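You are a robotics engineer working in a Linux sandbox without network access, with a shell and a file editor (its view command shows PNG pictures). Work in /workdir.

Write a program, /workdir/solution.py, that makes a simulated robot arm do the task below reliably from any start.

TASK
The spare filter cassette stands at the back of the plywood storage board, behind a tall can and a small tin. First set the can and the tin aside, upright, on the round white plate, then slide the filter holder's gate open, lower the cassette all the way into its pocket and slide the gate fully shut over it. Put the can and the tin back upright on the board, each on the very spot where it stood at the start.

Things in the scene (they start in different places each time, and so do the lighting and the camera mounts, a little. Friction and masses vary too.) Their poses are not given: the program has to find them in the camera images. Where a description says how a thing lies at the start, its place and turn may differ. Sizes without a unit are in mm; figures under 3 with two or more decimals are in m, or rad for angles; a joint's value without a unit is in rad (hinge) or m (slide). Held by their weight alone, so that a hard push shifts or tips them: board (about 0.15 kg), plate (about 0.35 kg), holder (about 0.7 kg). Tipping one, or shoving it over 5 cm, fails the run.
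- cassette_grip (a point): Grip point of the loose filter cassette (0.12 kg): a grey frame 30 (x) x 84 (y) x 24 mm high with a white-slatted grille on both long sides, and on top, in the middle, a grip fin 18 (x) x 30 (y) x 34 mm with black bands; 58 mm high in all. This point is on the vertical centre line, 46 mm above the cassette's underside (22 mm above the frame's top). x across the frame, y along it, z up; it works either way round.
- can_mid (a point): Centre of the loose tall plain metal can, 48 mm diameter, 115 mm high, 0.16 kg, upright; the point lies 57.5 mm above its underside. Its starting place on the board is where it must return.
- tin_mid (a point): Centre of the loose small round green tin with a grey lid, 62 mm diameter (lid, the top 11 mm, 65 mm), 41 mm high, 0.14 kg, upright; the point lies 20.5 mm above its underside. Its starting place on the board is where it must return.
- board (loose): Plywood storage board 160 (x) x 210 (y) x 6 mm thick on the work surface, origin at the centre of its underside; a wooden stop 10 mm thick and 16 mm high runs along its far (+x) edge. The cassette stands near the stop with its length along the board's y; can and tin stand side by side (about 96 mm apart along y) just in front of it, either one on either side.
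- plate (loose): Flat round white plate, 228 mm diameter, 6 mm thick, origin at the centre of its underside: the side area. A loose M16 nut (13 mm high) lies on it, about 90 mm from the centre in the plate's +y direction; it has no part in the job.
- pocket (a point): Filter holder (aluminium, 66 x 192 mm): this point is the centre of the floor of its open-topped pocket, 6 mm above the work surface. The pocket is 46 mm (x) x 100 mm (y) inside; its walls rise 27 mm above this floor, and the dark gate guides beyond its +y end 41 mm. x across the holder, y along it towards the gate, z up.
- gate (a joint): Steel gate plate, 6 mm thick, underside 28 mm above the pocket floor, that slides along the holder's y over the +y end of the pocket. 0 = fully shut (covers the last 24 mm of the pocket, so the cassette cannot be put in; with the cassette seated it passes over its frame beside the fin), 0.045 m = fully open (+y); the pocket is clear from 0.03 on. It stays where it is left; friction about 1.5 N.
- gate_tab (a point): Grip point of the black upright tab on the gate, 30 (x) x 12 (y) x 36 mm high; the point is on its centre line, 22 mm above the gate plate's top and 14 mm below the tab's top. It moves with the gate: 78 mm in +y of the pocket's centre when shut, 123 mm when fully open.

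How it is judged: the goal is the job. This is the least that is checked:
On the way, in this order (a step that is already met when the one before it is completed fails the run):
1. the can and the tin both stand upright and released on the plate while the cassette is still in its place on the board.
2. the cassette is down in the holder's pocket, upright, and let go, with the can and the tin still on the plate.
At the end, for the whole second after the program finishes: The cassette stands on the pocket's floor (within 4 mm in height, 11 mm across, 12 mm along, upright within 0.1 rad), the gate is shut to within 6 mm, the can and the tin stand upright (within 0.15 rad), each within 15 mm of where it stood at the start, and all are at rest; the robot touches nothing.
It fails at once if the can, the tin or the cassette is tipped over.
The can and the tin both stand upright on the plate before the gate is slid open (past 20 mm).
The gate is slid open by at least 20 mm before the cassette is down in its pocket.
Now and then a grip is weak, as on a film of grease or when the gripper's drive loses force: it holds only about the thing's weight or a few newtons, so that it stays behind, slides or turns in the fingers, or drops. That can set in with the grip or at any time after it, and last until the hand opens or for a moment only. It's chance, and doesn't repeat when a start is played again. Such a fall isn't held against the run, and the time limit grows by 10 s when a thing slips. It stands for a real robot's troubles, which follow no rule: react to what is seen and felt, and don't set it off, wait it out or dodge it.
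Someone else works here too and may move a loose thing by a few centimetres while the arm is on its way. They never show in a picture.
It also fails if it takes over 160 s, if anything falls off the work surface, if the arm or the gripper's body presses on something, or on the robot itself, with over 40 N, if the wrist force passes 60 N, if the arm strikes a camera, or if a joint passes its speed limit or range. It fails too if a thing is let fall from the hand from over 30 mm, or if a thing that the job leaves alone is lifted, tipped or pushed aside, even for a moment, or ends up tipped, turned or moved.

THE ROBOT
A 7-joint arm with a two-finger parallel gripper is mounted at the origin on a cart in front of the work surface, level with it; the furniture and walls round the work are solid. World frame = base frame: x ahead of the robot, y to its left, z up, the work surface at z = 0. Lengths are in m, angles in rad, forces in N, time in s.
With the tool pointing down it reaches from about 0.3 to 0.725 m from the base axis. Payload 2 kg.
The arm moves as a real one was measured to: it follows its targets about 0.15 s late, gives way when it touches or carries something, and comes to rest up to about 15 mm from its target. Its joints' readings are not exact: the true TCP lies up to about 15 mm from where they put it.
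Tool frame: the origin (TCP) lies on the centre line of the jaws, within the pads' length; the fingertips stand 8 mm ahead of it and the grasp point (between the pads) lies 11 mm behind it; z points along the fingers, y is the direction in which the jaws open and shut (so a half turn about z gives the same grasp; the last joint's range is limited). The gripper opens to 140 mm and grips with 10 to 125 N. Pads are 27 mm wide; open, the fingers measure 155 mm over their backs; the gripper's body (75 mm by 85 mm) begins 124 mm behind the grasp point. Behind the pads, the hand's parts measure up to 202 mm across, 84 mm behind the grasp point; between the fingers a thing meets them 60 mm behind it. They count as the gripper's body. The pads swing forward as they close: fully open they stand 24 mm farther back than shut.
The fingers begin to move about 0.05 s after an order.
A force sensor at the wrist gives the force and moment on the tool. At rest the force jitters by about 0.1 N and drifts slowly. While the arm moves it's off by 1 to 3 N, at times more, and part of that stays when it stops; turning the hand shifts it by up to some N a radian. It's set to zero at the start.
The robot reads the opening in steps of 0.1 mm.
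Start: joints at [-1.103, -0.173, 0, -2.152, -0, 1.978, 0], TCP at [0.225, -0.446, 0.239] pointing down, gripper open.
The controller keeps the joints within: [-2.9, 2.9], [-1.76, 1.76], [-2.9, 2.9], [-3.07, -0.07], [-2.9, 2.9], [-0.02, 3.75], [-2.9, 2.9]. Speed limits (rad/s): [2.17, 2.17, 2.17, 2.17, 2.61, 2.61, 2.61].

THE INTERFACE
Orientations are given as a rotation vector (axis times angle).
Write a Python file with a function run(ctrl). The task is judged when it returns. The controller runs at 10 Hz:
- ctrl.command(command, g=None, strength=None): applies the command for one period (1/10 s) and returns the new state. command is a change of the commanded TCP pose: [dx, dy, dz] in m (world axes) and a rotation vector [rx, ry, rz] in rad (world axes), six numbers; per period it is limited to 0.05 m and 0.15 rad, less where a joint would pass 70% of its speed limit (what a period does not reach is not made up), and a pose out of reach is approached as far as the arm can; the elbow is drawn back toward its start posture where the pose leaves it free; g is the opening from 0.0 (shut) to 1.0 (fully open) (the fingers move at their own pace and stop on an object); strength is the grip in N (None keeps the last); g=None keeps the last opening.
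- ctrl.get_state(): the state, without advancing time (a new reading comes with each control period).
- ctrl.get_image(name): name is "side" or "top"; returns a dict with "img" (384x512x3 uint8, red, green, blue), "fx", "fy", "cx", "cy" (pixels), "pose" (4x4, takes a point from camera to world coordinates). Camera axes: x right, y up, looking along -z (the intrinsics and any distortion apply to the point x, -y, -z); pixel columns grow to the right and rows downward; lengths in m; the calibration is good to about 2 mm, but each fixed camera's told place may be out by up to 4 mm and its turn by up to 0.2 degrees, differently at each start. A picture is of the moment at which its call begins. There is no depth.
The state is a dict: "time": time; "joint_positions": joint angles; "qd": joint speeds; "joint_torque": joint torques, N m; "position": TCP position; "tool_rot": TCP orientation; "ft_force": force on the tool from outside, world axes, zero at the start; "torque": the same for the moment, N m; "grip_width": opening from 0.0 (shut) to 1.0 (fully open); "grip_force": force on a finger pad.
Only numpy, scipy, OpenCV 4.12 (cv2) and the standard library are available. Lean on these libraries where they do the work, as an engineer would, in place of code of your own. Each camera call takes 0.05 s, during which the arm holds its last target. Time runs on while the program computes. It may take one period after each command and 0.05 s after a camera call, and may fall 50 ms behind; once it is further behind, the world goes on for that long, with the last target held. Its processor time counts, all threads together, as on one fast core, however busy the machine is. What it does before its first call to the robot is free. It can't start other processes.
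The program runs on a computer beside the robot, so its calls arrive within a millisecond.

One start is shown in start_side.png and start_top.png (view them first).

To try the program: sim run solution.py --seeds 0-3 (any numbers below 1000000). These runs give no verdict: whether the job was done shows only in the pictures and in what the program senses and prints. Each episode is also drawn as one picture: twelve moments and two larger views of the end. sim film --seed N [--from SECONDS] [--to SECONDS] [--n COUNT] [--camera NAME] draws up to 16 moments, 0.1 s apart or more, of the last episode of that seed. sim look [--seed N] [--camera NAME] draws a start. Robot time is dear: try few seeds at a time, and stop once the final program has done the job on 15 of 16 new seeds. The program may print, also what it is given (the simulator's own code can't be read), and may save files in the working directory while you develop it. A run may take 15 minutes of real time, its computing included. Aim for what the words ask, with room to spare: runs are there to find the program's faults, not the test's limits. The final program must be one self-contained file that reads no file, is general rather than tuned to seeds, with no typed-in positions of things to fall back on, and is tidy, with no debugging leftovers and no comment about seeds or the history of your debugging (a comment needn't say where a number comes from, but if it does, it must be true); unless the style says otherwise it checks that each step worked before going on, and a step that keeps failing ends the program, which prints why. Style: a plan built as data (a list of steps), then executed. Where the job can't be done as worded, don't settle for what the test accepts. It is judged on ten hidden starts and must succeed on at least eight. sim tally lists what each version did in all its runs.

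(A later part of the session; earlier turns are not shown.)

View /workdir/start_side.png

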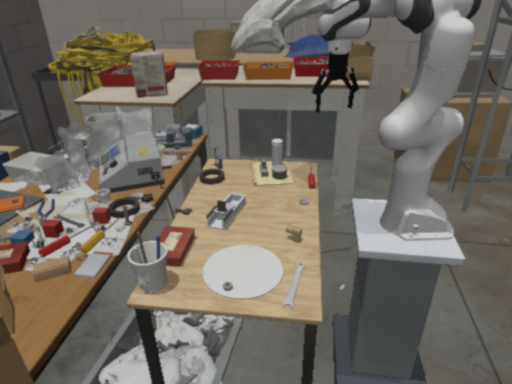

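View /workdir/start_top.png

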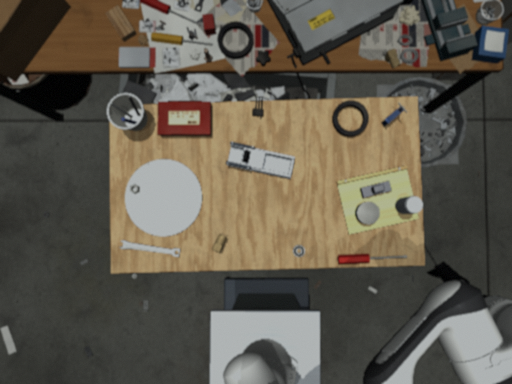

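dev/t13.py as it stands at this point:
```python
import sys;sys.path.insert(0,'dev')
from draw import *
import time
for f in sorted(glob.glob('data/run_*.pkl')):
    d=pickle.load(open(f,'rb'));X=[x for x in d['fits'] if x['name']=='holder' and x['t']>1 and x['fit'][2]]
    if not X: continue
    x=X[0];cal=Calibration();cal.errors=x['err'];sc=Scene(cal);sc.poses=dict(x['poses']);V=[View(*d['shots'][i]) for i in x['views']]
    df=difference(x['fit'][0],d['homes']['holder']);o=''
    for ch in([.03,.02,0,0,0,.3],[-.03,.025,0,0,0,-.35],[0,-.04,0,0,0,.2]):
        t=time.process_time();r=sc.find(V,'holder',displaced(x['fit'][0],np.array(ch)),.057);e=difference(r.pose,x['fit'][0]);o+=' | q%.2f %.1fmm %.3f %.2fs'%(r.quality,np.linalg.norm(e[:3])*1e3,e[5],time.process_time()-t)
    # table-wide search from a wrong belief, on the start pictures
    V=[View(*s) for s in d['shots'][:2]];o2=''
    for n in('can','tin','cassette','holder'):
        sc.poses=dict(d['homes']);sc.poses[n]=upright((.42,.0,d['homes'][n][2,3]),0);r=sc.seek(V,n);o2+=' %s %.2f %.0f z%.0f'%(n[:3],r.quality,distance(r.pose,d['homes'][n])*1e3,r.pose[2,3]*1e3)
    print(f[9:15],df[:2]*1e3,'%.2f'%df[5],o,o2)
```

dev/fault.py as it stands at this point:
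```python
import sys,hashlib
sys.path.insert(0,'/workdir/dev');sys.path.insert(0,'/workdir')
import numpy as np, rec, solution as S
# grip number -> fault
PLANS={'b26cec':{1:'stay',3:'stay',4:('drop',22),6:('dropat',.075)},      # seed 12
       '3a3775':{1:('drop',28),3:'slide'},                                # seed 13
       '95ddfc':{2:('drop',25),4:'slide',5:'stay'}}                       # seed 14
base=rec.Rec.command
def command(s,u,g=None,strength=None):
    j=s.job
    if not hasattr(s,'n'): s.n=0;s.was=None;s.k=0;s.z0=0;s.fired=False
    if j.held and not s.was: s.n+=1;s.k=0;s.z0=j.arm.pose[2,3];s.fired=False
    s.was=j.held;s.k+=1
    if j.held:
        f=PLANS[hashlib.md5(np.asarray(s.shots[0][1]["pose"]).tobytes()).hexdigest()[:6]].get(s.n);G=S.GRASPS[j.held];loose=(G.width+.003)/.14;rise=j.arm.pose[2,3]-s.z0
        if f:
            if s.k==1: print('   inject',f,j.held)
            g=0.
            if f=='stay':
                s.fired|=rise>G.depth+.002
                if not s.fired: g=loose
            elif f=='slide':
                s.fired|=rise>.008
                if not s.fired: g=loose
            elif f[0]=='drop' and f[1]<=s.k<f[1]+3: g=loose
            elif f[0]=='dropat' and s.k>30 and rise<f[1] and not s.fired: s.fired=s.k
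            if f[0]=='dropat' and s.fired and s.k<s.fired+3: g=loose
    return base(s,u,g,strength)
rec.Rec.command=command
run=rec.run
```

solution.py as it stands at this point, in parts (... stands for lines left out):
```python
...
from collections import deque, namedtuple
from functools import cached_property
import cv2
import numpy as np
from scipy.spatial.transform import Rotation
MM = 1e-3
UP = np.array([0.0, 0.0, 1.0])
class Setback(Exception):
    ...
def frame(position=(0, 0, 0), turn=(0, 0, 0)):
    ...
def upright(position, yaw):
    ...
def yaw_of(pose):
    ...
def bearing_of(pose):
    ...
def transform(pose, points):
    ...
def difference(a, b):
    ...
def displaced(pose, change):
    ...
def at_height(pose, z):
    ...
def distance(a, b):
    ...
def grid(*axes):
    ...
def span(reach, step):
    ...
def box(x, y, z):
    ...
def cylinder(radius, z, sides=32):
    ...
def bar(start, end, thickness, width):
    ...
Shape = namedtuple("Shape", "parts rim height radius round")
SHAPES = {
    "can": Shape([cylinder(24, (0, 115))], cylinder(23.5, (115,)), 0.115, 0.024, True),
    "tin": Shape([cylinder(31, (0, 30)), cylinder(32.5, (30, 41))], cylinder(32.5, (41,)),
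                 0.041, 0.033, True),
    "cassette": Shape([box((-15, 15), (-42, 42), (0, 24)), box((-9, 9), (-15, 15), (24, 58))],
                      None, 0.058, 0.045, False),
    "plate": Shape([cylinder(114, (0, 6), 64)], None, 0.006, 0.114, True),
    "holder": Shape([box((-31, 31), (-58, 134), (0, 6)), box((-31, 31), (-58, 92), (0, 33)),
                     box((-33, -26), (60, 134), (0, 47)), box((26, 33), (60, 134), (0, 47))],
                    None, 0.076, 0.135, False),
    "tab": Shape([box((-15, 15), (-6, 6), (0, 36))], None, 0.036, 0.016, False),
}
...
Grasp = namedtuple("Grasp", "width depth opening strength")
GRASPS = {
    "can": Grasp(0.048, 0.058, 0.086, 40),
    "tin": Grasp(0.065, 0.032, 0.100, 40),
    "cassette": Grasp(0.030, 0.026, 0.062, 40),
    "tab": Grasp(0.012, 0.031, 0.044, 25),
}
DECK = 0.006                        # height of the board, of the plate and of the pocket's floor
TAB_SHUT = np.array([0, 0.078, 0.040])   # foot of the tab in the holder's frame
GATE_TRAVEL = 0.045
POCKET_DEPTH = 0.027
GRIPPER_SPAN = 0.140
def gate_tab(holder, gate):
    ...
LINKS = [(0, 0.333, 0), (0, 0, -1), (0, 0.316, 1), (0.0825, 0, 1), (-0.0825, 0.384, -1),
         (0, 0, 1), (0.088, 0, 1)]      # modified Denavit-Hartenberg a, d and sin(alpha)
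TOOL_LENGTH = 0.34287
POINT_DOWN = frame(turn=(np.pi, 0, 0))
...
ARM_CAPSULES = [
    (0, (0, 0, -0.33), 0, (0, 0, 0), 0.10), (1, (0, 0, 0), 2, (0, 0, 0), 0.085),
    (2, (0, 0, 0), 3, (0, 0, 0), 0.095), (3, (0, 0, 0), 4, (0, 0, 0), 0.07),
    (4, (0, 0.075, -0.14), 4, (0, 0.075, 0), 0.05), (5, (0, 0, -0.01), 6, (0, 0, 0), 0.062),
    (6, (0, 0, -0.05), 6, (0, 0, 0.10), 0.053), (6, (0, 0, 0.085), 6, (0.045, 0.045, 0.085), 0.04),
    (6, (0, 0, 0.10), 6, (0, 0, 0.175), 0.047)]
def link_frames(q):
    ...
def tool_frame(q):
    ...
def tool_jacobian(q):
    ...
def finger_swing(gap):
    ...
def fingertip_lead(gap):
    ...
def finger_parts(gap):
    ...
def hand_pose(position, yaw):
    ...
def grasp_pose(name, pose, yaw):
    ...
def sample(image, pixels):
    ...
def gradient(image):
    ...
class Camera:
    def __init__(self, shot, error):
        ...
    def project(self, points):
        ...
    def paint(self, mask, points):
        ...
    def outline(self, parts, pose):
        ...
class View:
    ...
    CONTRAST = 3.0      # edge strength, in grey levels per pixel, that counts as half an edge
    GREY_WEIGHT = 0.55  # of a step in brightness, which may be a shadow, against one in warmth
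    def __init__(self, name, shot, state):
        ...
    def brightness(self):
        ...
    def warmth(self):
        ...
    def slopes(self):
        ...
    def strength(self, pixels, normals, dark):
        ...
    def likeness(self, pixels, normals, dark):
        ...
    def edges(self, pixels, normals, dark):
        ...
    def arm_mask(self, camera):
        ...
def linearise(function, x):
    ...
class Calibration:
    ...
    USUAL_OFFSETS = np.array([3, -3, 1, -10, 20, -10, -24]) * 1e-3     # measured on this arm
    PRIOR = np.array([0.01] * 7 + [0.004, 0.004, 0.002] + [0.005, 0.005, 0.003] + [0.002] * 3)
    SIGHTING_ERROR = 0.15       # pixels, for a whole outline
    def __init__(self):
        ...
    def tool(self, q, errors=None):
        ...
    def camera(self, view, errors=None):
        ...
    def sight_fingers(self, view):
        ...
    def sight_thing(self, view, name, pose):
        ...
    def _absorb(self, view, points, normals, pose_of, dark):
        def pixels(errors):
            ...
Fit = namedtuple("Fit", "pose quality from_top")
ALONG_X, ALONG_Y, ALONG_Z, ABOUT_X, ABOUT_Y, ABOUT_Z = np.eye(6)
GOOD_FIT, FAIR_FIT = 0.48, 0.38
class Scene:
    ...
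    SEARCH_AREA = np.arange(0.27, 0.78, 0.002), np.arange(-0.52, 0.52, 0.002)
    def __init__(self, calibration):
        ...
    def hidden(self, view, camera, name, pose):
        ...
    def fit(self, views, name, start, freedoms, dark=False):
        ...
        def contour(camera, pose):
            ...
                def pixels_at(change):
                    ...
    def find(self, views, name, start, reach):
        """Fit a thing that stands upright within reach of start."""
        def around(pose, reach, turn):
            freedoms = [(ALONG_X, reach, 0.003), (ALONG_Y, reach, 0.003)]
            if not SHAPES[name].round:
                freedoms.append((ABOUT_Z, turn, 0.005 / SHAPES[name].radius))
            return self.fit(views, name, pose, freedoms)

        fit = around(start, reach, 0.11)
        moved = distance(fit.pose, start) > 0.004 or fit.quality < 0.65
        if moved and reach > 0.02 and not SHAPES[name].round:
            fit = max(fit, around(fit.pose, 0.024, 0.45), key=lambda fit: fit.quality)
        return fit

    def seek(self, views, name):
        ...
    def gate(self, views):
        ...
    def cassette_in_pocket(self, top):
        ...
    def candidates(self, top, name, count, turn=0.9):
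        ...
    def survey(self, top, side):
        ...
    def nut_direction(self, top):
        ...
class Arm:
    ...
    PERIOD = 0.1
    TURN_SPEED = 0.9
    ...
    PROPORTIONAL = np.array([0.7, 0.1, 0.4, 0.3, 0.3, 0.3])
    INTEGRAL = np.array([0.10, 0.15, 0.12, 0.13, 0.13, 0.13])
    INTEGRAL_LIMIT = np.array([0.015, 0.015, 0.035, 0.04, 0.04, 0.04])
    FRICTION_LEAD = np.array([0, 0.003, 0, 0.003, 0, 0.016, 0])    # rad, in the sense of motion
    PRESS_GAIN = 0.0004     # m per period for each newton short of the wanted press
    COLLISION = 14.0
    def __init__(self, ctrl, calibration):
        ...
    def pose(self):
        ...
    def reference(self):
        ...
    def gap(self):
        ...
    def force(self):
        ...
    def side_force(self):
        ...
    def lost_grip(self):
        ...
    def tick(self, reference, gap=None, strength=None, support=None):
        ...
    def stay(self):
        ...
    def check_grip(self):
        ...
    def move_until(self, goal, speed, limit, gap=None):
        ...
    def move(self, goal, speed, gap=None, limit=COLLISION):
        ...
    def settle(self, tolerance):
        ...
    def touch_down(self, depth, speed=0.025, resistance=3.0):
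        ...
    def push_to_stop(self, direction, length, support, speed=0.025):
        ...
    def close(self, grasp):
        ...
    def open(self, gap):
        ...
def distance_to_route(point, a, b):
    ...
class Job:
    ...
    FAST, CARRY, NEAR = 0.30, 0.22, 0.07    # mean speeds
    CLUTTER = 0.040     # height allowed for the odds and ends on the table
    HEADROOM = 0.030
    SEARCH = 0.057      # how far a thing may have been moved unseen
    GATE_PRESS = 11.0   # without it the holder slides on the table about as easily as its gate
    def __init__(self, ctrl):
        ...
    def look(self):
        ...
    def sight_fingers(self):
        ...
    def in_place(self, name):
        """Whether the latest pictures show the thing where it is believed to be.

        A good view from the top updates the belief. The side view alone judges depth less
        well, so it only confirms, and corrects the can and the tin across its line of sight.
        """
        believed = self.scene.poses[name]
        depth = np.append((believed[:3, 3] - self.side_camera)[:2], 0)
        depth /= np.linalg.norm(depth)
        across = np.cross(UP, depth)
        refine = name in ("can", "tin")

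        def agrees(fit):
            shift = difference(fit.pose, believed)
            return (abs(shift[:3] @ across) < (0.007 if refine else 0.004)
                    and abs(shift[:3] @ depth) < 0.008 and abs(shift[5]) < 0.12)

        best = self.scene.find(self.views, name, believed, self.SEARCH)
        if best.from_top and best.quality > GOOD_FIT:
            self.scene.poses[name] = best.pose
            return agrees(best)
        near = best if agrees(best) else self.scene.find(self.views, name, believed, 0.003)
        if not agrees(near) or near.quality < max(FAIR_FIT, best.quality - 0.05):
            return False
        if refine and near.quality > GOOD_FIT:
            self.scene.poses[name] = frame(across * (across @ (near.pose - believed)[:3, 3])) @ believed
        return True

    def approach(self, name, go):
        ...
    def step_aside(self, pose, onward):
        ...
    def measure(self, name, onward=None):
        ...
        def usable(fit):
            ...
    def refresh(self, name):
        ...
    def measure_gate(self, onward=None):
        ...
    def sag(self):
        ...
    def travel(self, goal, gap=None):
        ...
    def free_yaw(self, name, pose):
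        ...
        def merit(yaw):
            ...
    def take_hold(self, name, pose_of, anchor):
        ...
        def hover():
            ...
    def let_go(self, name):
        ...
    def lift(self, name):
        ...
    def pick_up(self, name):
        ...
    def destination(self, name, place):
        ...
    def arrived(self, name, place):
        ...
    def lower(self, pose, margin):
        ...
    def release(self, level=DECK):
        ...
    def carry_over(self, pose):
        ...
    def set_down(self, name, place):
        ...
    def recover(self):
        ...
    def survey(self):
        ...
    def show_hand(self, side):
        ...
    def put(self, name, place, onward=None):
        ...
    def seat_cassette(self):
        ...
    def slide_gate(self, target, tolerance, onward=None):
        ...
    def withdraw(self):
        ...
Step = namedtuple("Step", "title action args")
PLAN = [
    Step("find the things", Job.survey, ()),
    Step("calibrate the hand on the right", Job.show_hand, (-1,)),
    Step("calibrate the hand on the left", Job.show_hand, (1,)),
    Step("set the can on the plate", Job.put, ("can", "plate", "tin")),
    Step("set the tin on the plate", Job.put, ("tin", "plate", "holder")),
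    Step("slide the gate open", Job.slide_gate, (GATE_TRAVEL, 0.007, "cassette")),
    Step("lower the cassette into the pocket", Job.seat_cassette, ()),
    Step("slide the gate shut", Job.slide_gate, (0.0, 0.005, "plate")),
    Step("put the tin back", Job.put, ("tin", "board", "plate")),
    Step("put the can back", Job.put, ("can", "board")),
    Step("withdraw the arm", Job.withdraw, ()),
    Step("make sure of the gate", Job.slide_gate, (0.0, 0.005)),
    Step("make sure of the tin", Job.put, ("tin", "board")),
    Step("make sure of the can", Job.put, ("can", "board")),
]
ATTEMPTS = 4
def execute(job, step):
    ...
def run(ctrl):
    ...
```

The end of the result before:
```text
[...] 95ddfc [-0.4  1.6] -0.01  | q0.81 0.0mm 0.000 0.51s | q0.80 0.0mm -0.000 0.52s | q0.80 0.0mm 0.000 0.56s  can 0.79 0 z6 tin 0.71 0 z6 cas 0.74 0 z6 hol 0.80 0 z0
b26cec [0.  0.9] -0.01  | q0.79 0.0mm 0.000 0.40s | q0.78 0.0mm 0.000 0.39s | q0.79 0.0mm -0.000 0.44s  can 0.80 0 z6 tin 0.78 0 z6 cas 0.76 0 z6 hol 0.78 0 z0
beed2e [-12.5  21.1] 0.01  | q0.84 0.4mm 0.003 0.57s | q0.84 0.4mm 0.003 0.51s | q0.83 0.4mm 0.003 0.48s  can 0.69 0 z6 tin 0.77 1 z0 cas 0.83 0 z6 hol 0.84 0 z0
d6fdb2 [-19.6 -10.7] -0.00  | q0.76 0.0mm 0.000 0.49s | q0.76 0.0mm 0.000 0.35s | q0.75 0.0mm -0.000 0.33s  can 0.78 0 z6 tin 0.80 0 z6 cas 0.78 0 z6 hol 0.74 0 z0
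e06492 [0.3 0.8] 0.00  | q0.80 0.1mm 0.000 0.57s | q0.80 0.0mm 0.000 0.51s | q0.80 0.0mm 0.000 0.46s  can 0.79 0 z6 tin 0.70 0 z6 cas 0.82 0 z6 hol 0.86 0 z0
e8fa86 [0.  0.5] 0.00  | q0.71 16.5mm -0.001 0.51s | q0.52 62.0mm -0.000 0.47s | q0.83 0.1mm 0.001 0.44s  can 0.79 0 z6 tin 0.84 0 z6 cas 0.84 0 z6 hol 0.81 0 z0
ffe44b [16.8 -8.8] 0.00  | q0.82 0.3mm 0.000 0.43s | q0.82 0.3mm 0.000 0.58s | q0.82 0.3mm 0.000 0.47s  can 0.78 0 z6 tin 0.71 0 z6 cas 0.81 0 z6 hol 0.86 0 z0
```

```bash
cd /workdir; python3 - <<'E'
s=open('solution.py').read()
def rep(a,b,n=1):
    global s
    assert s.count(a)==n,(s.count(a),a); s=s.replace(a,b)
rep('''            fit = max(fit, around(fit.pose, 0.024, 0.45), key=lambda fit: fit.quality)
''','''            turned = around(fit.pose, 0.024, 0.45)
            fit = max(fit, turned, around(turned.pose, reach, 0), key=lambda fit: fit.quality)
''')
rep("near = best if agrees(best) else self","near = best if agrees(best) or not refine else self")
open('solution.py','w').write(s)
f=open('dev/fault.py').read()
f=f.replace("'95ddfc':{2:('drop',25),4:'slide',5:'stay'}","'95ddfc':{3:'stay',4:'stay',6:('dropat',.03)},'16d799':{1:'stay',2:'stay'}")
f+='''
dest=S.Job.destination
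def destination(self,name,place):
    p=dest(self,name,place)
    if place=='holder' and abs(self.homes['holder'][1,3]-.223)<.01:
        self.nb=getattr(self,'nb',0)+1
        if self.nb<=2: print('   inject aim error');p=S.frame((.014,0,0))@p
    return p
S.Job.destination=destination
'''
open('dev/fault.py','w').write(f)
E
OMP_NUM_THREADS=1 python3 dev/t13.py | grep e8fa; sed -n '385,1200p' solution.py
```

```bash
cd /workdir; sim run dev/fault.py --seeds 14-15 | grep -v -e 'done: find' -e 'done: calib' -e 'done: make' -e 'done: with'; python3 dev/stats.py 95ddfc 16d799
```

```text
e8fa86 [0.  0.5] 0.00  | q0.83 0.2mm 0.001 0.48s | q0.83 0.1mm 0.001 0.89s | q0.83 0.1mm 0.001 0.51s  can 0.79 0 z6 tin 0.84 0 z6 cas 0.84 0 z6 hol 0.81 0 z0
            return False
        self.errors, self.information = errors, information
        return True


# ---------------------------------------------------------------- scene

# quality: 0 to 1, how well the visible outline matched; from_top: the top camera had a good view
Fit = namedtuple("Fit", "pose quality from_top")
ALONG_X, ALONG_Y, ALONG_Z, ABOUT_X, ABOUT_Y, ABOUT_Z = np.eye(6)
GOOD_FIT, FAIR_FIT = 0.48, 0.38


class Scene:
    """Where the things are, as far as the cameras have told."""
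    SEARCH_AREA = np.arange(0.27, 0.78, 0.002), np.arange(-0.52, 0.52, 0.002)

    def __init__(self, calibration):
        self.calibration = calibration
        self.poses = {}

    def hidden(self, view, camera, name, pose):
        """Mask of the pixels where the robot or another thing is in front of this one."""
        mask = np.zeros(view.image.shape[:2], np.uint8)
        tool = self.calibration.tool(view.q)
        solids = [transform(tool, part) for part in finger_parts(view.gap)]
        for other, other_pose in self.poses.items():
            parts = [transform(other_pose, part) for part in SHAPES[other].parts]
            if view.name == "top":
                in_front = other == "can"
            else:
                ranges = [np.linalg.norm((point - camera.place)[:2])
                          for point in (parts[0].mean(0), pose[:3, 3])]
                in_front = other != "plate" and ranges[0] < ranges[1]
            if in_front and other != name and (name, other) != ("tab", "holder"):
                solids += parts
        for solid in solids:
            camera.paint(mask, solid)
        return cv2.dilate(mask, np.ones((3, 3), np.uint8)) | view.arm_mask(camera)

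    def fit(self, views, name, start, freedoms, dark=False):
        """Best pose of a thing near start. freedoms: (world direction, reach, step) for each."""
        shape = SHAPES[name]
        basis = np.array([direction for direction, _, _ in freedoms])
        cameras = [self.calibration.camera(view) for view in views]
        masks = [self.hidden(view, camera, name, start) for view, camera in zip(views, cameras)]

        def contour(camera, pose):
            pieces = [shape.parts] + ([] if shape.rim is None else [[shape.rim]])
            return map(np.vstack, zip(*(camera.outline(parts, pose) for parts in pieces)))

        changes = grid(*(span(reach, step) for _, reach, step in freedoms))
        candidates, scores = displaced(start, changes @ basis), 0
        for view, camera, mask in zip(views, cameras, masks):
            points, normals = contour(camera, start)
            few = slice(None, None, 1 + len(points) // 70)
            pixels = camera.project(transform(candidates, points[few]))
            likeness = view.likeness(pixels, normals[few], dark)
            scores = scores + np.where(sample(mask, pixels), 0.25, likeness).mean(1)
        pose = candidates[scores.argmax()]

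        stiffness = np.diag([0.05 / step ** 2 for _, _, step in freedoms])
        contours = [tuple(contour(camera, pose)) for camera in cameras]
        for _ in range(5):
            information, pull, matched, visible, from_top = stiffness, 0, 0, 0, False
            for view, camera, mask, (points, normals) in zip(views, cameras, masks, contours):
                def pixels_at(change):
                    return camera.project(transform(displaced(pose, change @ basis), points))

                pixels = pixels_at(np.zeros(len(basis)))
                value, jacobian = linearise(lambda change: (pixels_at(change) * normals).sum(1),
                                            np.zeros(len(basis)))
                seen = sample(mask, pixels) == 0
                target, weight = view.edges(pixels, normals, dark)
                weighted = jacobian.T * weight * seen * (1.0 if view.name == "top" else 0.3)
                information = information + weighted @ jacobian
                pull = pull + weighted @ (target - value)
                matched += (weight * seen).mean()
                visible += seen.mean()
                from_top |= view.name == "top" and seen.mean() > 0.75
            pose = displaced(pose, np.linalg.solve(information, pull) @ basis)
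        return Fit(pose, matched / max(visible, 0.35), from_top)

    def find(self, views, name, start, reach):
        """Fit a thing that stands upright within reach of start."""
        def around(pose, reach, turn):
            freedoms = [(ALONG_X, reach, 0.003), (ALONG_Y, reach, 0.003)]
            if not SHAPES[name].round:
                freedoms.append((ABOUT_Z, turn, 0.005 / SHAPES[name].radius))
            return self.fit(views, name, pose, freedoms)

        fit = around(start, reach, 0.11)
        moved = distance(fit.pose, start) > 0.004 or fit.quality < 0.65
        if moved and reach > 0.02 and not SHAPES[name].round:
            turned = around(fit.pose, 0.024, 0.45)
            fit = max(fit, turned, around(turned.pose, reach, 0), key=lambda fit: fit.quality)
        return fit

    def seek(self, views, name):
        """Search the whole table for a thing that has fallen or gone missing."""
        believed = self.poses[name]
        fits = [self.find(views, name, believed, 0.075)] + [
            self.find(views, name, start, 0.012) for start in self.candidates(views[0], name, 6, np.pi / 2)]
        others = [self.poses[other] for other in ("can", "tin", "cassette") if other != name]
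        if name in GRASPS:
            fits = [fit for fit in fits if all(distance(fit.pose, other) > 0.03 for other in others)]
        best = max(fits, key=lambda fit: fit.quality, default=Fit(believed, 0, False))
        if name not in GRASPS:
            return best
        on_holder = distance(best.pose, self.poses["holder"]) < 0.08
        levels = [0, DECK] + [DECK + POCKET_DEPTH] * bool(on_holder)
        return max((self.find(views, name, at_height(best.pose, level), 0.009) for level in levels),
                   key=lambda fit: fit.quality)

    def gate(self, views):
        """How far the gate is open, or None if its tab is not seen."""
        holder = self.poses["holder"]
        slide = [(np.r_[holder[:3, 1], 0, 0, 0], GATE_TRAVEL / 2 + 0.008, 0.002),
                 (np.r_[holder[:3, 0], 0, 0, 0], 0, 0.002)]
        fit = self.fit(views, "tab", gate_tab(holder, GATE_TRAVEL / 2), slide, dark=True)
        gate = (np.linalg.inv(holder) @ fit.pose)[1, 3] - TAB_SHUT[1]
        return gate if fit.quality > GOOD_FIT else None

    def cassette_in_pocket(self, top):
        """Pose of the cassette if it shows, dark against the aluminium, inside the pocket."""
        floor = frame(DECK * UP) @ self.poses["holder"]
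        play = [(ALONG_X, 0.008, 0.002), (ALONG_Y, 0.008, 0.002), (ABOUT_Z, 0.1, 0.1)]
        fit = self.fit([top], "cassette", floor, play, dark=True)
        inside = np.abs((np.linalg.inv(floor) @ fit.pose)[:2, 3]).max() < 0.010
        return fit.pose if inside and fit.quality > FAIR_FIT else None

    def candidates(self, top, name, count, turn=0.9):
        """Poses at which the top view shows a grey patch of the thing's size, ringed by wood."""
        shape = SHAPES[name]
        xs, ys = self.SEARCH_AREA
        base = 0 if name in ("plate", "holder") else DECK
        body = shape.parts[0]
        level = base + {"can": 0.8, "tin": 0.8, "plate": 1}.get(name, 0.35) * shape.height
        ground = grid(xs, ys, [level]).reshape(len(xs), len(ys), 3)
        warmth = sample(top.warmth / (top.brightness + 20),
                        self.calibration.camera(top).project(ground))
        grey = np.clip(1.5 - 2 * warmth / np.percentile(warmth, 65), 0, 1).astype(np.float32)
        cells = span(shape.radius + 0.016, 0.002)
        scores, yaws = [], [0.0] if shape.round else span(turn, 0.06)
        for yaw in yaws:
            patch = np.zeros((len(cells), len(cells)), np.uint8)
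            corners = transform(upright((0, 0, 0), yaw), body)[:, 1::-1] / 0.002 + len(cells) // 2
            cv2.fillConvexPoly(patch, cv2.convexHull(corners.round().astype(np.int32)), 1)
            gap = cv2.distanceTransform(1 - patch, cv2.DIST_L2, 3)
            ring = (gap > 1) & (gap < 6)
            scores.append(cv2.filter2D(grey, -1, patch / patch.sum() - ring / ring.sum(),
                                       borderType=cv2.BORDER_REPLICATE))
        best, turn = np.max(scores, 0), np.argmax(scores, 0)
        poses = []
        for _ in range(count):
            i, j = np.unravel_index(best.argmax(), best.shape)
            poses.append(upright((xs[i], ys[j], base), yaws[turn[i, j]]))
            cv2.circle(best, (int(j), int(i)), 20, -1.0, -1)
        return poses

    def survey(self, top, side):
        """Find everything from scratch, and tie the side camera to the top one."""
        self.poses = {}
        for name, count in (("plate", 1), ("holder", 1), ("cassette", 2), ("can", 6), ("tin", 6)):
            starts = self.candidates(top, name, count)
            if name in ("can", "tin"):
                taken = self.poses.get("can", self.poses["cassette"])
                starts = [start for start in starts if distance(start, taken) > 0.04
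                          and 0.04 < distance(start, self.poses["cassette"]) < 0.15]
            views = [top] if count == 1 else [top, side]
            fits = [self.find(views, name, start, 0.012) for start in starts]
            best = max(fits, key=lambda fit: fit.quality, default=None)
            if best is None or best.quality < GOOD_FIT:
                raise Setback(f"the {name} is not to be seen")
            self.poses[name] = best.pose
            if count == 1:
                self.calibration.sight_thing(side, name, best.pose)
        for name in ("can", "tin", "cassette"):
            pose = self.find([top], name, self.poses[name], 0.003).pose
            self.calibration.sight_thing(side, name, pose)
            self.poses[name] = pose

    def nut_direction(self, top):
        """Bearing from the plate's centre of the nut: the small dark mark near the plate's rim."""
        bearings = span(np.pi, 0.02)
        ring = np.c_[np.cos(bearings), np.sin(bearings), 0 * bearings] * 0.09 + 0.015 * UP
        marks = cv2.morphologyEx(top.brightness, cv2.MORPH_BLACKHAT, np.ones((11, 11), np.uint8))
        pixels = self.calibration.camera(top).project(ring + self.poses["plate"][:3, 3])
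        return bearings[sample(cv2.GaussianBlur(marks, (0, 0), 2.5), pixels).argmax()]


# ---------------------------------------------------------------- arm

class Arm:
    """Moves the tool in the calibrated frame, with feedback against the joints' friction."""
    PERIOD = 0.1
    TURN_SPEED = 0.9
    # Gains outward from the base, round the base, upward, and for the three turns
    PROPORTIONAL = np.array([0.7, 0.1, 0.4, 0.3, 0.3, 0.3])
    INTEGRAL = np.array([0.10, 0.15, 0.12, 0.13, 0.13, 0.13])
    INTEGRAL_LIMIT = np.array([0.015, 0.015, 0.035, 0.04, 0.04, 0.04])
    FRICTION_LEAD = np.array([0, 0.003, 0, 0.003, 0, 0.016, 0])    # rad, in the sense of motion
    PRESS_GAIN = 0.0004     # m per period for each newton short of the wanted press
    COLLISION = 14.0

    def __init__(self, ctrl, calibration):
        self.ctrl, self.calibration = ctrl, calibration
        self.state = ctrl.get_state()
        self.commanded = tool_frame(self.state["joint_positions"])
        self.integral = np.zeros(6)
        self.senses = np.zeros(7)   # the way each joint last moved, from -1 to 1
        self.references = deque([self.pose] * 3, maxlen=3)
        self.least_gap = None       # while a thing is held: the gap below which it is gone

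    @property
    def pose(self):
        return self.calibration.tool(self.state["joint_positions"])

    @property
    def reference(self):
        return self.references[-1]

    @property
    def gap(self):
        return self.state["grip_width"] * GRIPPER_SPAN

    @property
    def force(self):
        return np.array(self.state["ft_force"])

    @property
    def side_force(self):
        """Horizontal force on the fingertips, from the wrist moment, which is the less noisy."""
        return np.cross(UP, self.state["torque"]) / TOOL_LENGTH

    @property
    def lost_grip(self):
        return self.least_gap is not None and self.gap < self.least_gap

    def tick(self, reference, gap=None, strength=None, support=None):
        """One control period. With support given, the height yields so as to feel that force."""
        q, pose = self.state["joint_positions"], self.pose
        oldest, older, last = self.references
        axes = np.kron(np.eye(2), upright((0, 0, 0), bearing_of(pose))[:3, :3])
        slow = np.linalg.norm(difference(reference, oldest) * (1, 1, 1, 0.3, 0.3, 0.3)) < 0.05
        error = slow * (0.7 * difference(oldest, pose) + 0.3 * difference(older, pose)) @ axes
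        if support is not None:
            error[2] = 0
            self.integral[2] += self.PRESS_GAIN * (self.force[2] - support)
        self.integral = np.clip(self.integral * (1 if slow else 0.7) + self.INTEGRAL * error,
                                -self.INTEGRAL_LIMIT, self.INTEGRAL_LIMIT)
        jacobian = tool_jacobian(q)
        joint_steps = np.linalg.pinv(jacobian) @ difference(reference, last)
        self.senses = np.clip(self.senses + joint_steps / 0.002, -1, 1)
        target = displaced(reference, difference(tool_frame(q), pose)
                           + axes @ (self.integral + self.PROPORTIONAL * error)
                           + jacobian @ (self.FRICTION_LEAD * self.senses))
        self.state = self.ctrl.command(difference(target, self.commanded), strength=strength,
                                       g=None if gap is None else gap / GRIPPER_SPAN)
        self.commanded = target
        self.references.append(reference)

    def stay(self):
        """Give up the rest of the motion and hold the present pose."""
        self.references.extend([self.pose] * 3)

    def check_grip(self):
        if self.lost_grip:
            self.stay()
            raise Setback("it slipped from the fingers")

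    def move_until(self, goal, speed, limit, gap=None):
        """Straight, smooth move at this mean speed. False if a force above limit stopped it."""
        start, rest_force = self.reference, self.force
        change = difference(goal, start)
        length, turn = np.linalg.norm(change[:3]), np.linalg.norm(change[3:])
        turn += abs(bearing_of(goal) - bearing_of(start))
        duration = max(length / speed, turn / self.TURN_SPEED, 2.2 * np.sqrt(length), self.PERIOD)
        for t in np.linspace(0, 1, int(np.ceil(duration / self.PERIOD)) + 1)[1:]:
            self.tick(displaced(start, change * t * t * (3 - 2 * t)), gap)
            self.check_grip()
            if np.linalg.norm(self.force - rest_force) > limit:
                self.stay()
                return False
< truncated lines 286-436 >
...ameras' view of a place, toward the onward pose, and look."""
        here, there, onward = self.arm.reference[:3, 3], pose[:3, 3], onward[:3, 3]
        if abs(here[1] - there[1]) < 0.3:
            spots = grid((0.38, 0.47, 0.56), there[1] + np.array([-0.33, 0.33]), (0,))
            spots = [spot for spot in spots if abs(spot[1]) < 0.43
                     and distance_to_route(spot, there, self.side_camera) > 0.07]
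            spot = min(spots, key=lambda spot: np.linalg.norm(spot - here) + np.linalg.norm(spot - onward))
            self.travel(hand_pose(spot, yaw_of(self.arm.reference)))
            self.arm.settle(0.01)
        self.look()

    def measure(self, name, onward=None):
        """Measure a thing from the top, moving the arm away unless the latest pictures will do."""
        believed = self.scene.poses[name]

        def usable(fit):
            return fit is not None and fit.from_top and fit.quality > GOOD_FIT

        if name in self.astray:
            self.withdraw()
            fit = self.scene.seek(self.views, name)
        else:
            fit = self.scene.find(self.views, name, believed, self.SEARCH) if self.views else None
            if not usable(fit):
                self.step_aside(believed, self.homes.get(onward, believed))
                fit = self.scene.find(self.views, name, believed, self.SEARCH)
        if not usable(fit):
            self.astray.add(name)
            raise Setback(f"the {name} is not to be seen standing upright")
        self.scene.poses[name] = fit.pose
        self.astray.discard(name)

    def refresh(self, name):
        """Bring the belief about a thing up to date before going for it."""
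        if name in self.astray or not self.views:
            self.measure(name)
        else:
            self.in_place(name)

    def measure_gate(self, onward=None):
        self.measure("holder", onward)
        gate = self.scene.gate(self.views[:1])
        if gate is None:
            self.step_aside(gate_tab(self.scene.poses["holder"], self.gate), self.arm.reference)
            gate = self.scene.gate(self.views)
        if gate is None:
            raise Setback("the gate's tab is not to be seen")
        self.gate = gate

    def sag(self):
        """How far the latest side picture shows the held thing to have slid down the fingers."""
        firm, side = self.arm.pose @ self.grip, self.views[1:]
        half = GRASPS[self.held].depth / 2
        near = self.scene.fit(side, self.held, firm, [(ALONG_X, 0.002, 0.002), (ALONG_Z, 0.002, 0.002)])
        slid = self.scene.fit(side, self.held, frame(-half * UP) @ firm,
                              [(ALONG_X, 0.002, 0.002), (ALONG_Z, half, 0.002)])
        clearly = slid.quality > max(GOOD_FIT, near.quality + 0.08)
        return max(firm[2, 3] - slid.pose[2, 3], 0.0) if clearly else 0.0

    # ----- moving about

    def travel(self, goal, gap=None):
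        """Rise clear of all that stands along the way, and go to the goal or a point above it."""
        start = self.arm.reference
        tops = [self.CLUTTER] + [
            pose[2, 3] + SHAPES[name].height for name, pose in self.scene.poses.items()
            if name != self.held
            and distance_to_route(pose[:3, 3], start[:3, 3], goal[:3, 3]) < SHAPES[name].radius + 0.07]
        hanging = self.grip[2, 3] + 0.005 if self.held else fingertip_lead(0)
        clear = max(tops) + self.HEADROOM + hanging
        speed = self.CARRY if self.held else self.FAST
        if clear > start[2, 3] + 0.003:
            self.arm.move(at_height(start, clear), speed)
            if self.held:
                self.arm.settle(0.005)
        self.arm.move(at_height(goal, max(clear, goal[2, 3])), speed, gap)

    def free_yaw(self, name, pose):
        """Yaw for gripping a thing at this pose that keeps the fingers clear of its neighbours."""
        if not SHAPES[name].round:
            return yaw_of(pose)
        grasp = GRASPS[name]
        tips = pose[2, 3] + SHAPES[name].height - grasp.depth
        solids = [transform(other_pose, part) for other, other_pose in self.scene.poses.items()
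                  if other != name for part in SHAPES[other].parts]
        hulls = [cv2.convexHull(solid[:, :2].astype(np.float32)) for solid in solids
                 if solid[:, 2].max() > tips - 0.005]
        fingers = grid((-0.014, 0, 0.014), np.array([-1, 1]) * (grasp.opening / 2 + 0.011), (0,))

        def merit(yaw):
            room = [-cv2.pointPolygonTest(hull, tuple(point[:2]), True) for hull in hulls
                    for point in transform(upright(pose[:3, 3], yaw), fingers)]
            return min(room + [0.018]) - 0.004 * abs(yaw)

        return max(span(1.5, 0.15), key=merit)

    def take_hold(self, name, pose_of, anchor):
        """Grip a thing from above, first making sure that its anchor has not been moved."""
        grasp = GRASPS[name]

        def hover():
            goal = grasp_pose(name, pose_of(), self.free_yaw(name, pose_of()))
            above = frame((grasp.depth + 0.035) * UP) @ goal
            self.travel(above, grasp.opening)
            self.arm.move(above, self.FAST, grasp.opening)
            self.arm.settle(0.005)
            self.look()
            self.sight_fingers()

        self.approach(anchor, hover)
        self.views = []
        self.arm.move(grasp_pose(name, pose_of(), self.free_yaw(name, pose_of())),
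                      self.NEAR, limit=6.0)
        self.arm.settle(0.002)
        self.arm.close(grasp)

    def let_go(self, name):
        """Open the hand and lift it off the thing."""
        self.held, self.views = None, []
        self.arm.open(GRASPS[name].opening)
        self.arm.move(frame((GRASPS[name].depth + self.HEADROOM + 0.01) * UP) @ self.arm.reference,
                      self.CARRY)

    # ----- fetching and placing

    def lift(self, name):
        """Grip a thing and lift it a little."""
        self.take_hold(name, lambda: self.scene.poses[name], name)
        inside = np.linalg.inv(self.arm.pose) @ self.scene.poses[name]
        self.held, self.grip = name, frame(inside[:3, 3] * (1, 0, 1)) @ POINT_DOWN
        self.arm.move(frame(0.025 * UP) @ self.arm.reference, self.NEAR)
        self.arm.settle(0.005)
        self.look()

    def pick_up(self, name):
        """Lift a thing; if it is seen to slide, set it down again and take a fresh grip."""
        self.lift(name)
        if self.sag() > 0.008:
            print(f"The {name} slides in the fingers; gripping it again.")
            level = self.scene.poses[name][2, 3]
            self.lower(at_height(self.arm.reference @ self.grip, level), 0.025)
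            self.release(level)
            self.lift(name)

    def destination(self, name, place):
        """Pose at which a thing is to stand."""
        if place == "holder":
            return frame(DECK * UP) @ self.scene.poses["holder"]
        if place == "plate":
            position = self.scene.poses["plate"][:3, 3] + self.plate_spots[name]
        else:
            position = self.homes[name][:3, 3]
        return upright(position, self.free_yaw(name, frame(position)))

    def arrived(self, name, place):
        off = distance(self.scene.poses[name], self.destination(name, place))
        return off < (0.018 if place == "plate" else 0.007)

    def lower(self, pose, margin):
        """Bring the held thing down to a pose, feeling for contact over the last margin.

        Returns how much sooner the contact came than it would with the grip unchanged.
        """
        goal = pose @ np.linalg.inv(self.grip)
        margin = min(margin, self.arm.reference[2, 3] - goal[2, 3])
        if self.arm.move_until(frame(margin * UP) @ goal, self.NEAR, 6.0):
            self.arm.settle(0.002)
            self.arm.touch_down(margin + 0.009)
        return self.arm.pose[2, 3] - goal[2, 3]

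    def release(self, level=DECK):
        reached = self.arm.pose @ self.grip
        self.scene.poses[self.held] = upright((*reached[:2, 3], level), yaw_of(reached))
        self.let_go(self.held)

    def carry_over(self, pose):
        self.travel(pose @ np.linalg.inv(self.grip))
        self.arm.settle(0.005)
        self.look()

    def set_down(self, name, place):
        if place == "board":
            self.carry_over(self.destination(name, place))
        else:
            self.approach(place, lambda: self.carry_over(self.destination(name, place)))
        sag = self.sag()
        margin = sag + (POCKET_DEPTH if place == "holder" else 0) + 0.010
        early = self.lower(self.destination(name, place), margin)
        if place == "holder" and early > sag + 0.012:
            self.carry_over(self.homes[name])
            self.lower(self.homes[name], GRASPS[name].depth + 0.010)
            self.release()
            self.measure_gate()
            raise Setback("the cassette did not go down, so it was put back for a fresh grip")
        self.release()

    def recover(self):
        """After a setback, get the hand free and above the things, and look."""
        if self.held and self.arm.lost_grip:
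            fallen = self.arm.pose @ self.grip
            self.scene.poses[self.held] = upright((*fallen[:2, 3], DECK), yaw_of(fallen))
            self.astray.add(self.held)
            self.held = None
        if not self.held:
            self.arm.open(min(max(self.arm.gap + 0.025, 0.044), GRIPPER_SPAN))
        here = self.arm.reference
        self.arm.move(at_height(here, max(here[2, 3], 0.15)), self.CARRY, limit=np.inf)
        self.arm.settle(0.01)
        self.look()
        if "holder" in self.scene.poses:
            self.in_place("holder")

    # ----- steps

    def survey(self):
        self.look()
        self.scene.survey(*self.views)
        self.homes = dict(self.scene.poses)
        self.side_camera = self.calibration.camera(self.views[1]).place
        self.measure_gate()
        bearing = self.scene.nut_direction(self.views[0])
        to_nut = np.array([np.cos(bearing), np.sin(bearing), 0])
        middle, across = DECK * UP - 0.012 * to_nut, np.cross(to_nut, UP)
        layouts = [{"can": middle + side * 0.058 * across, "tin": middle - side * 0.048 * across}
                   for side in (1, -1)]
        plate, tin = self.homes["plate"][:3, 3], self.homes["tin"][:3, 3]
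        self.plate_spots = max(layouts, key=lambda spots: distance_to_route(
            plate + spots["can"], tin, plate + spots["tin"]))

    def show_hand(self, side):
        """Hold the open hand, above everything, where both cameras see a finger."""
        for x, y in ((0.44, 0.29), (0.40, 0.32), (0.48, 0.33)):
            self.arm.move(hand_pose((x, side * y, 0.17), -np.pi / 2), self.FAST, GRIPPER_SPAN)
            self.arm.settle(0.01)
            self.look()
            if self.sight_fingers():
                return
        raise Setback("the fingers are not seen by both cameras")

    def put(self, name, place, onward=None):
        """Bring the can or the tin to its spot unless it is there, and see that it stands there."""
        if not self.held:
            self.refresh(name)
            if not self.arrived(name, place):
                self.pick_up(name)
        if self.held:
            self.set_down(name, place)
        self.measure(name, onward)
        if not self.arrived(name, place):
            raise Setback(f"the {name} is not on its spot")

    def seat_cassette(self):
        """Lower the cassette until it is felt on the pocket's floor, unless it has fallen in."""
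        poses = self.scene.poses
        if "cassette" in self.astray and distance(poses["cassette"], poses["holder"]) < 0.06:
            self.measure_gate()
            seated = self.scene.cassette_in_pocket(self.views[0])
            if seated is not None:
                poses["cassette"] = seated
                self.astray.discard("cassette")
                return
        if not self.held:
            self.refresh("cassette")
            self.pick_up("cassette")
        self.set_down("cassette", "holder")
        self.look()

    def slide_gate(self, target, tolerance, onward=None):
        """Slide the gate to one of its stops unless it is there, and see that it is."""
        if abs(self.gate - target) > tolerance:
            self.refresh("holder")
            rest_force = self.arm.force
            self.take_hold("tab", lambda: gate_tab(self.scene.poses["holder"], self.gate), "holder")
            direction = self.scene.poses["holder"][:3, 1] * np.sign(target - self.gate)
            self.arm.push_to_stop(direction, abs(target - self.gate) + 0.007,
                                  rest_force[2] + self.GATE_PRESS)
            self.let_go("tab")
        self.measure_gate(onward)
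        if abs(self.gate - target) > tolerance:
            raise Setback(f"the gate stands {self.gate / MM:.0f} mm open")

    def withdraw(self):
        """Take the arm back to where it started, out of both cameras' view of the table."""
        self.travel(self.start_pose)
        self.arm.settle(0.01)
        self.look()


# ---------------------------------------------------------------- plan

# Each action checks its own result and raises a Setback if it is wrong. An action whose
# result already holds only checks, so the last three steps move nothing as a rule.
Step = namedtuple("Step", "title action args")
PLAN = [
    Step("find the things", Job.survey, ()),
    Step("calibrate the hand on the right", Job.show_hand, (-1,)),
    Step("calibrate the hand on the left", Job.show_hand, (1,)),
    Step("set the can on the plate", Job.put, ("can", "plate", "tin")),
    Step("set the tin on the plate", Job.put, ("tin", "plate", "holder")),
    Step("slide the gate open", Job.slide_gate, (GATE_TRAVEL, 0.007, "cassette")),
    Step("lower the cassette into the pocket", Job.seat_cassette, ()),
    Step("slide the gate shut", Job.slide_gate, (0.0, 0.005, "plate")),
    Step("put the tin back", Job.put, ("tin", "board", "plate")),
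    Step("put the can back", Job.put, ("can", "board")),
    Step("withdraw the arm", Job.withdraw, ()),
    Step("make sure of the gate", Job.slide_gate, (0.0, 0.005)),
    Step("make sure of the tin", Job.put, ("tin", "board")),
    Step("make sure of the can", Job.put, ("can", "board")),
]
ATTEMPTS = 4


def execute(job, step):
    """Try one step until it works. False if it keeps failing."""
    for attempt in range(ATTEMPTS):
        try:
            if attempt:
                job.recover()
            step.action(job, *step.args)
            print(f"{job.arm.state['time']:5.1f} s  done: {step.title}")
            return True
        except Setback as setback:
            reason = str(setback)
            print(f"{job.arm.state['time']:5.1f} s  setback ({step.title}): {reason}")
    print(f"Stopping: could not {step.title} in {ATTEMPTS} attempts; last, {reason}.")
    return False


def run(ctrl):
    job = Job(ctrl)
    if all(execute(job, step) for step in PLAN):
        print("The job is done.")
```

```text
seed 14: ran (117.97 s, 4.07 s of it while the program computed)
  peaks (forces smoothed over 0.04 s; joint_speed as a share of its limit): {'wrist_N': 14.34, 'joint_speed': 0.48}
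  printed:
     19.9 s  done: set the can on the plate
     34.4 s  done: set the tin on the plate
     42.5 s  done: slide the gate open
       inject stay cassette
    The cassette slides in the fingers; gripping it again.
       inject stay cassette
     53.8 s  setback (lower the cassette into the pocket): it slipped from the fingers
     73.8 s  done: lower the cassette into the pocket
     84.0 s  done: slide the gate shut
       inject ('dropat', 0.03) tin
     99.3 s  done: put the tin back
    113.4 s  done: put the can back
    The job is done.
    rec 95ddfc
seed 15: ran (128.92 s, 3.92 s of it while the program computed)
  peaks (forces smoothed over 0.04 s; joint_speed as a share of its limit): {'wrist_N': 14.42, 'joint_speed': 0.49}
  printed:
       inject stay can
    The can slides in the fingers; gripping it again.
       inject stay can
     19.2 s  setback (set the can on the plate): it slipped from the fingers
     37.7 s  done: set the can on the plate
     51.0 s  done: set the tin on the plate
     60.8 s  done: slide the gate open
       inject aim error
       inject aim error
     77.7 s  setback (lower the cassette into the pocket): the cassette did not go down, so it was put back for a fresh grip
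     90.1 s  done: lower the cassette into the pocket
     98.7 s  done: slide the gate shut
    111.8 s  done: put the tin back
    124.8 s  done: put the can back
    The job is done.
    rec 16d799
seed 14 drawn, picture: /workdir/pics/film_37_14.png
seed 15 drawn, picture: /workdir/pics/film_37_15.png
2 run
95ddfc qd peak 0.48 J7 t6.7 [456.6 273.6 167.1] q4min -2.62 q7 -0.53..2.15
Traceback (most recent call last):
  File "/workdir/dev/stats.py", line 9, in <module>
    c=[f for f in F if f['who'][0]=='cassette_in_pocket'][-1]
      ~~~~~~~~~~~~~~~~~~~~~~~~~~~~~~~~~~~~~~~~~~~~~~~~~~~^^^^
IndexError: list index out of range
```

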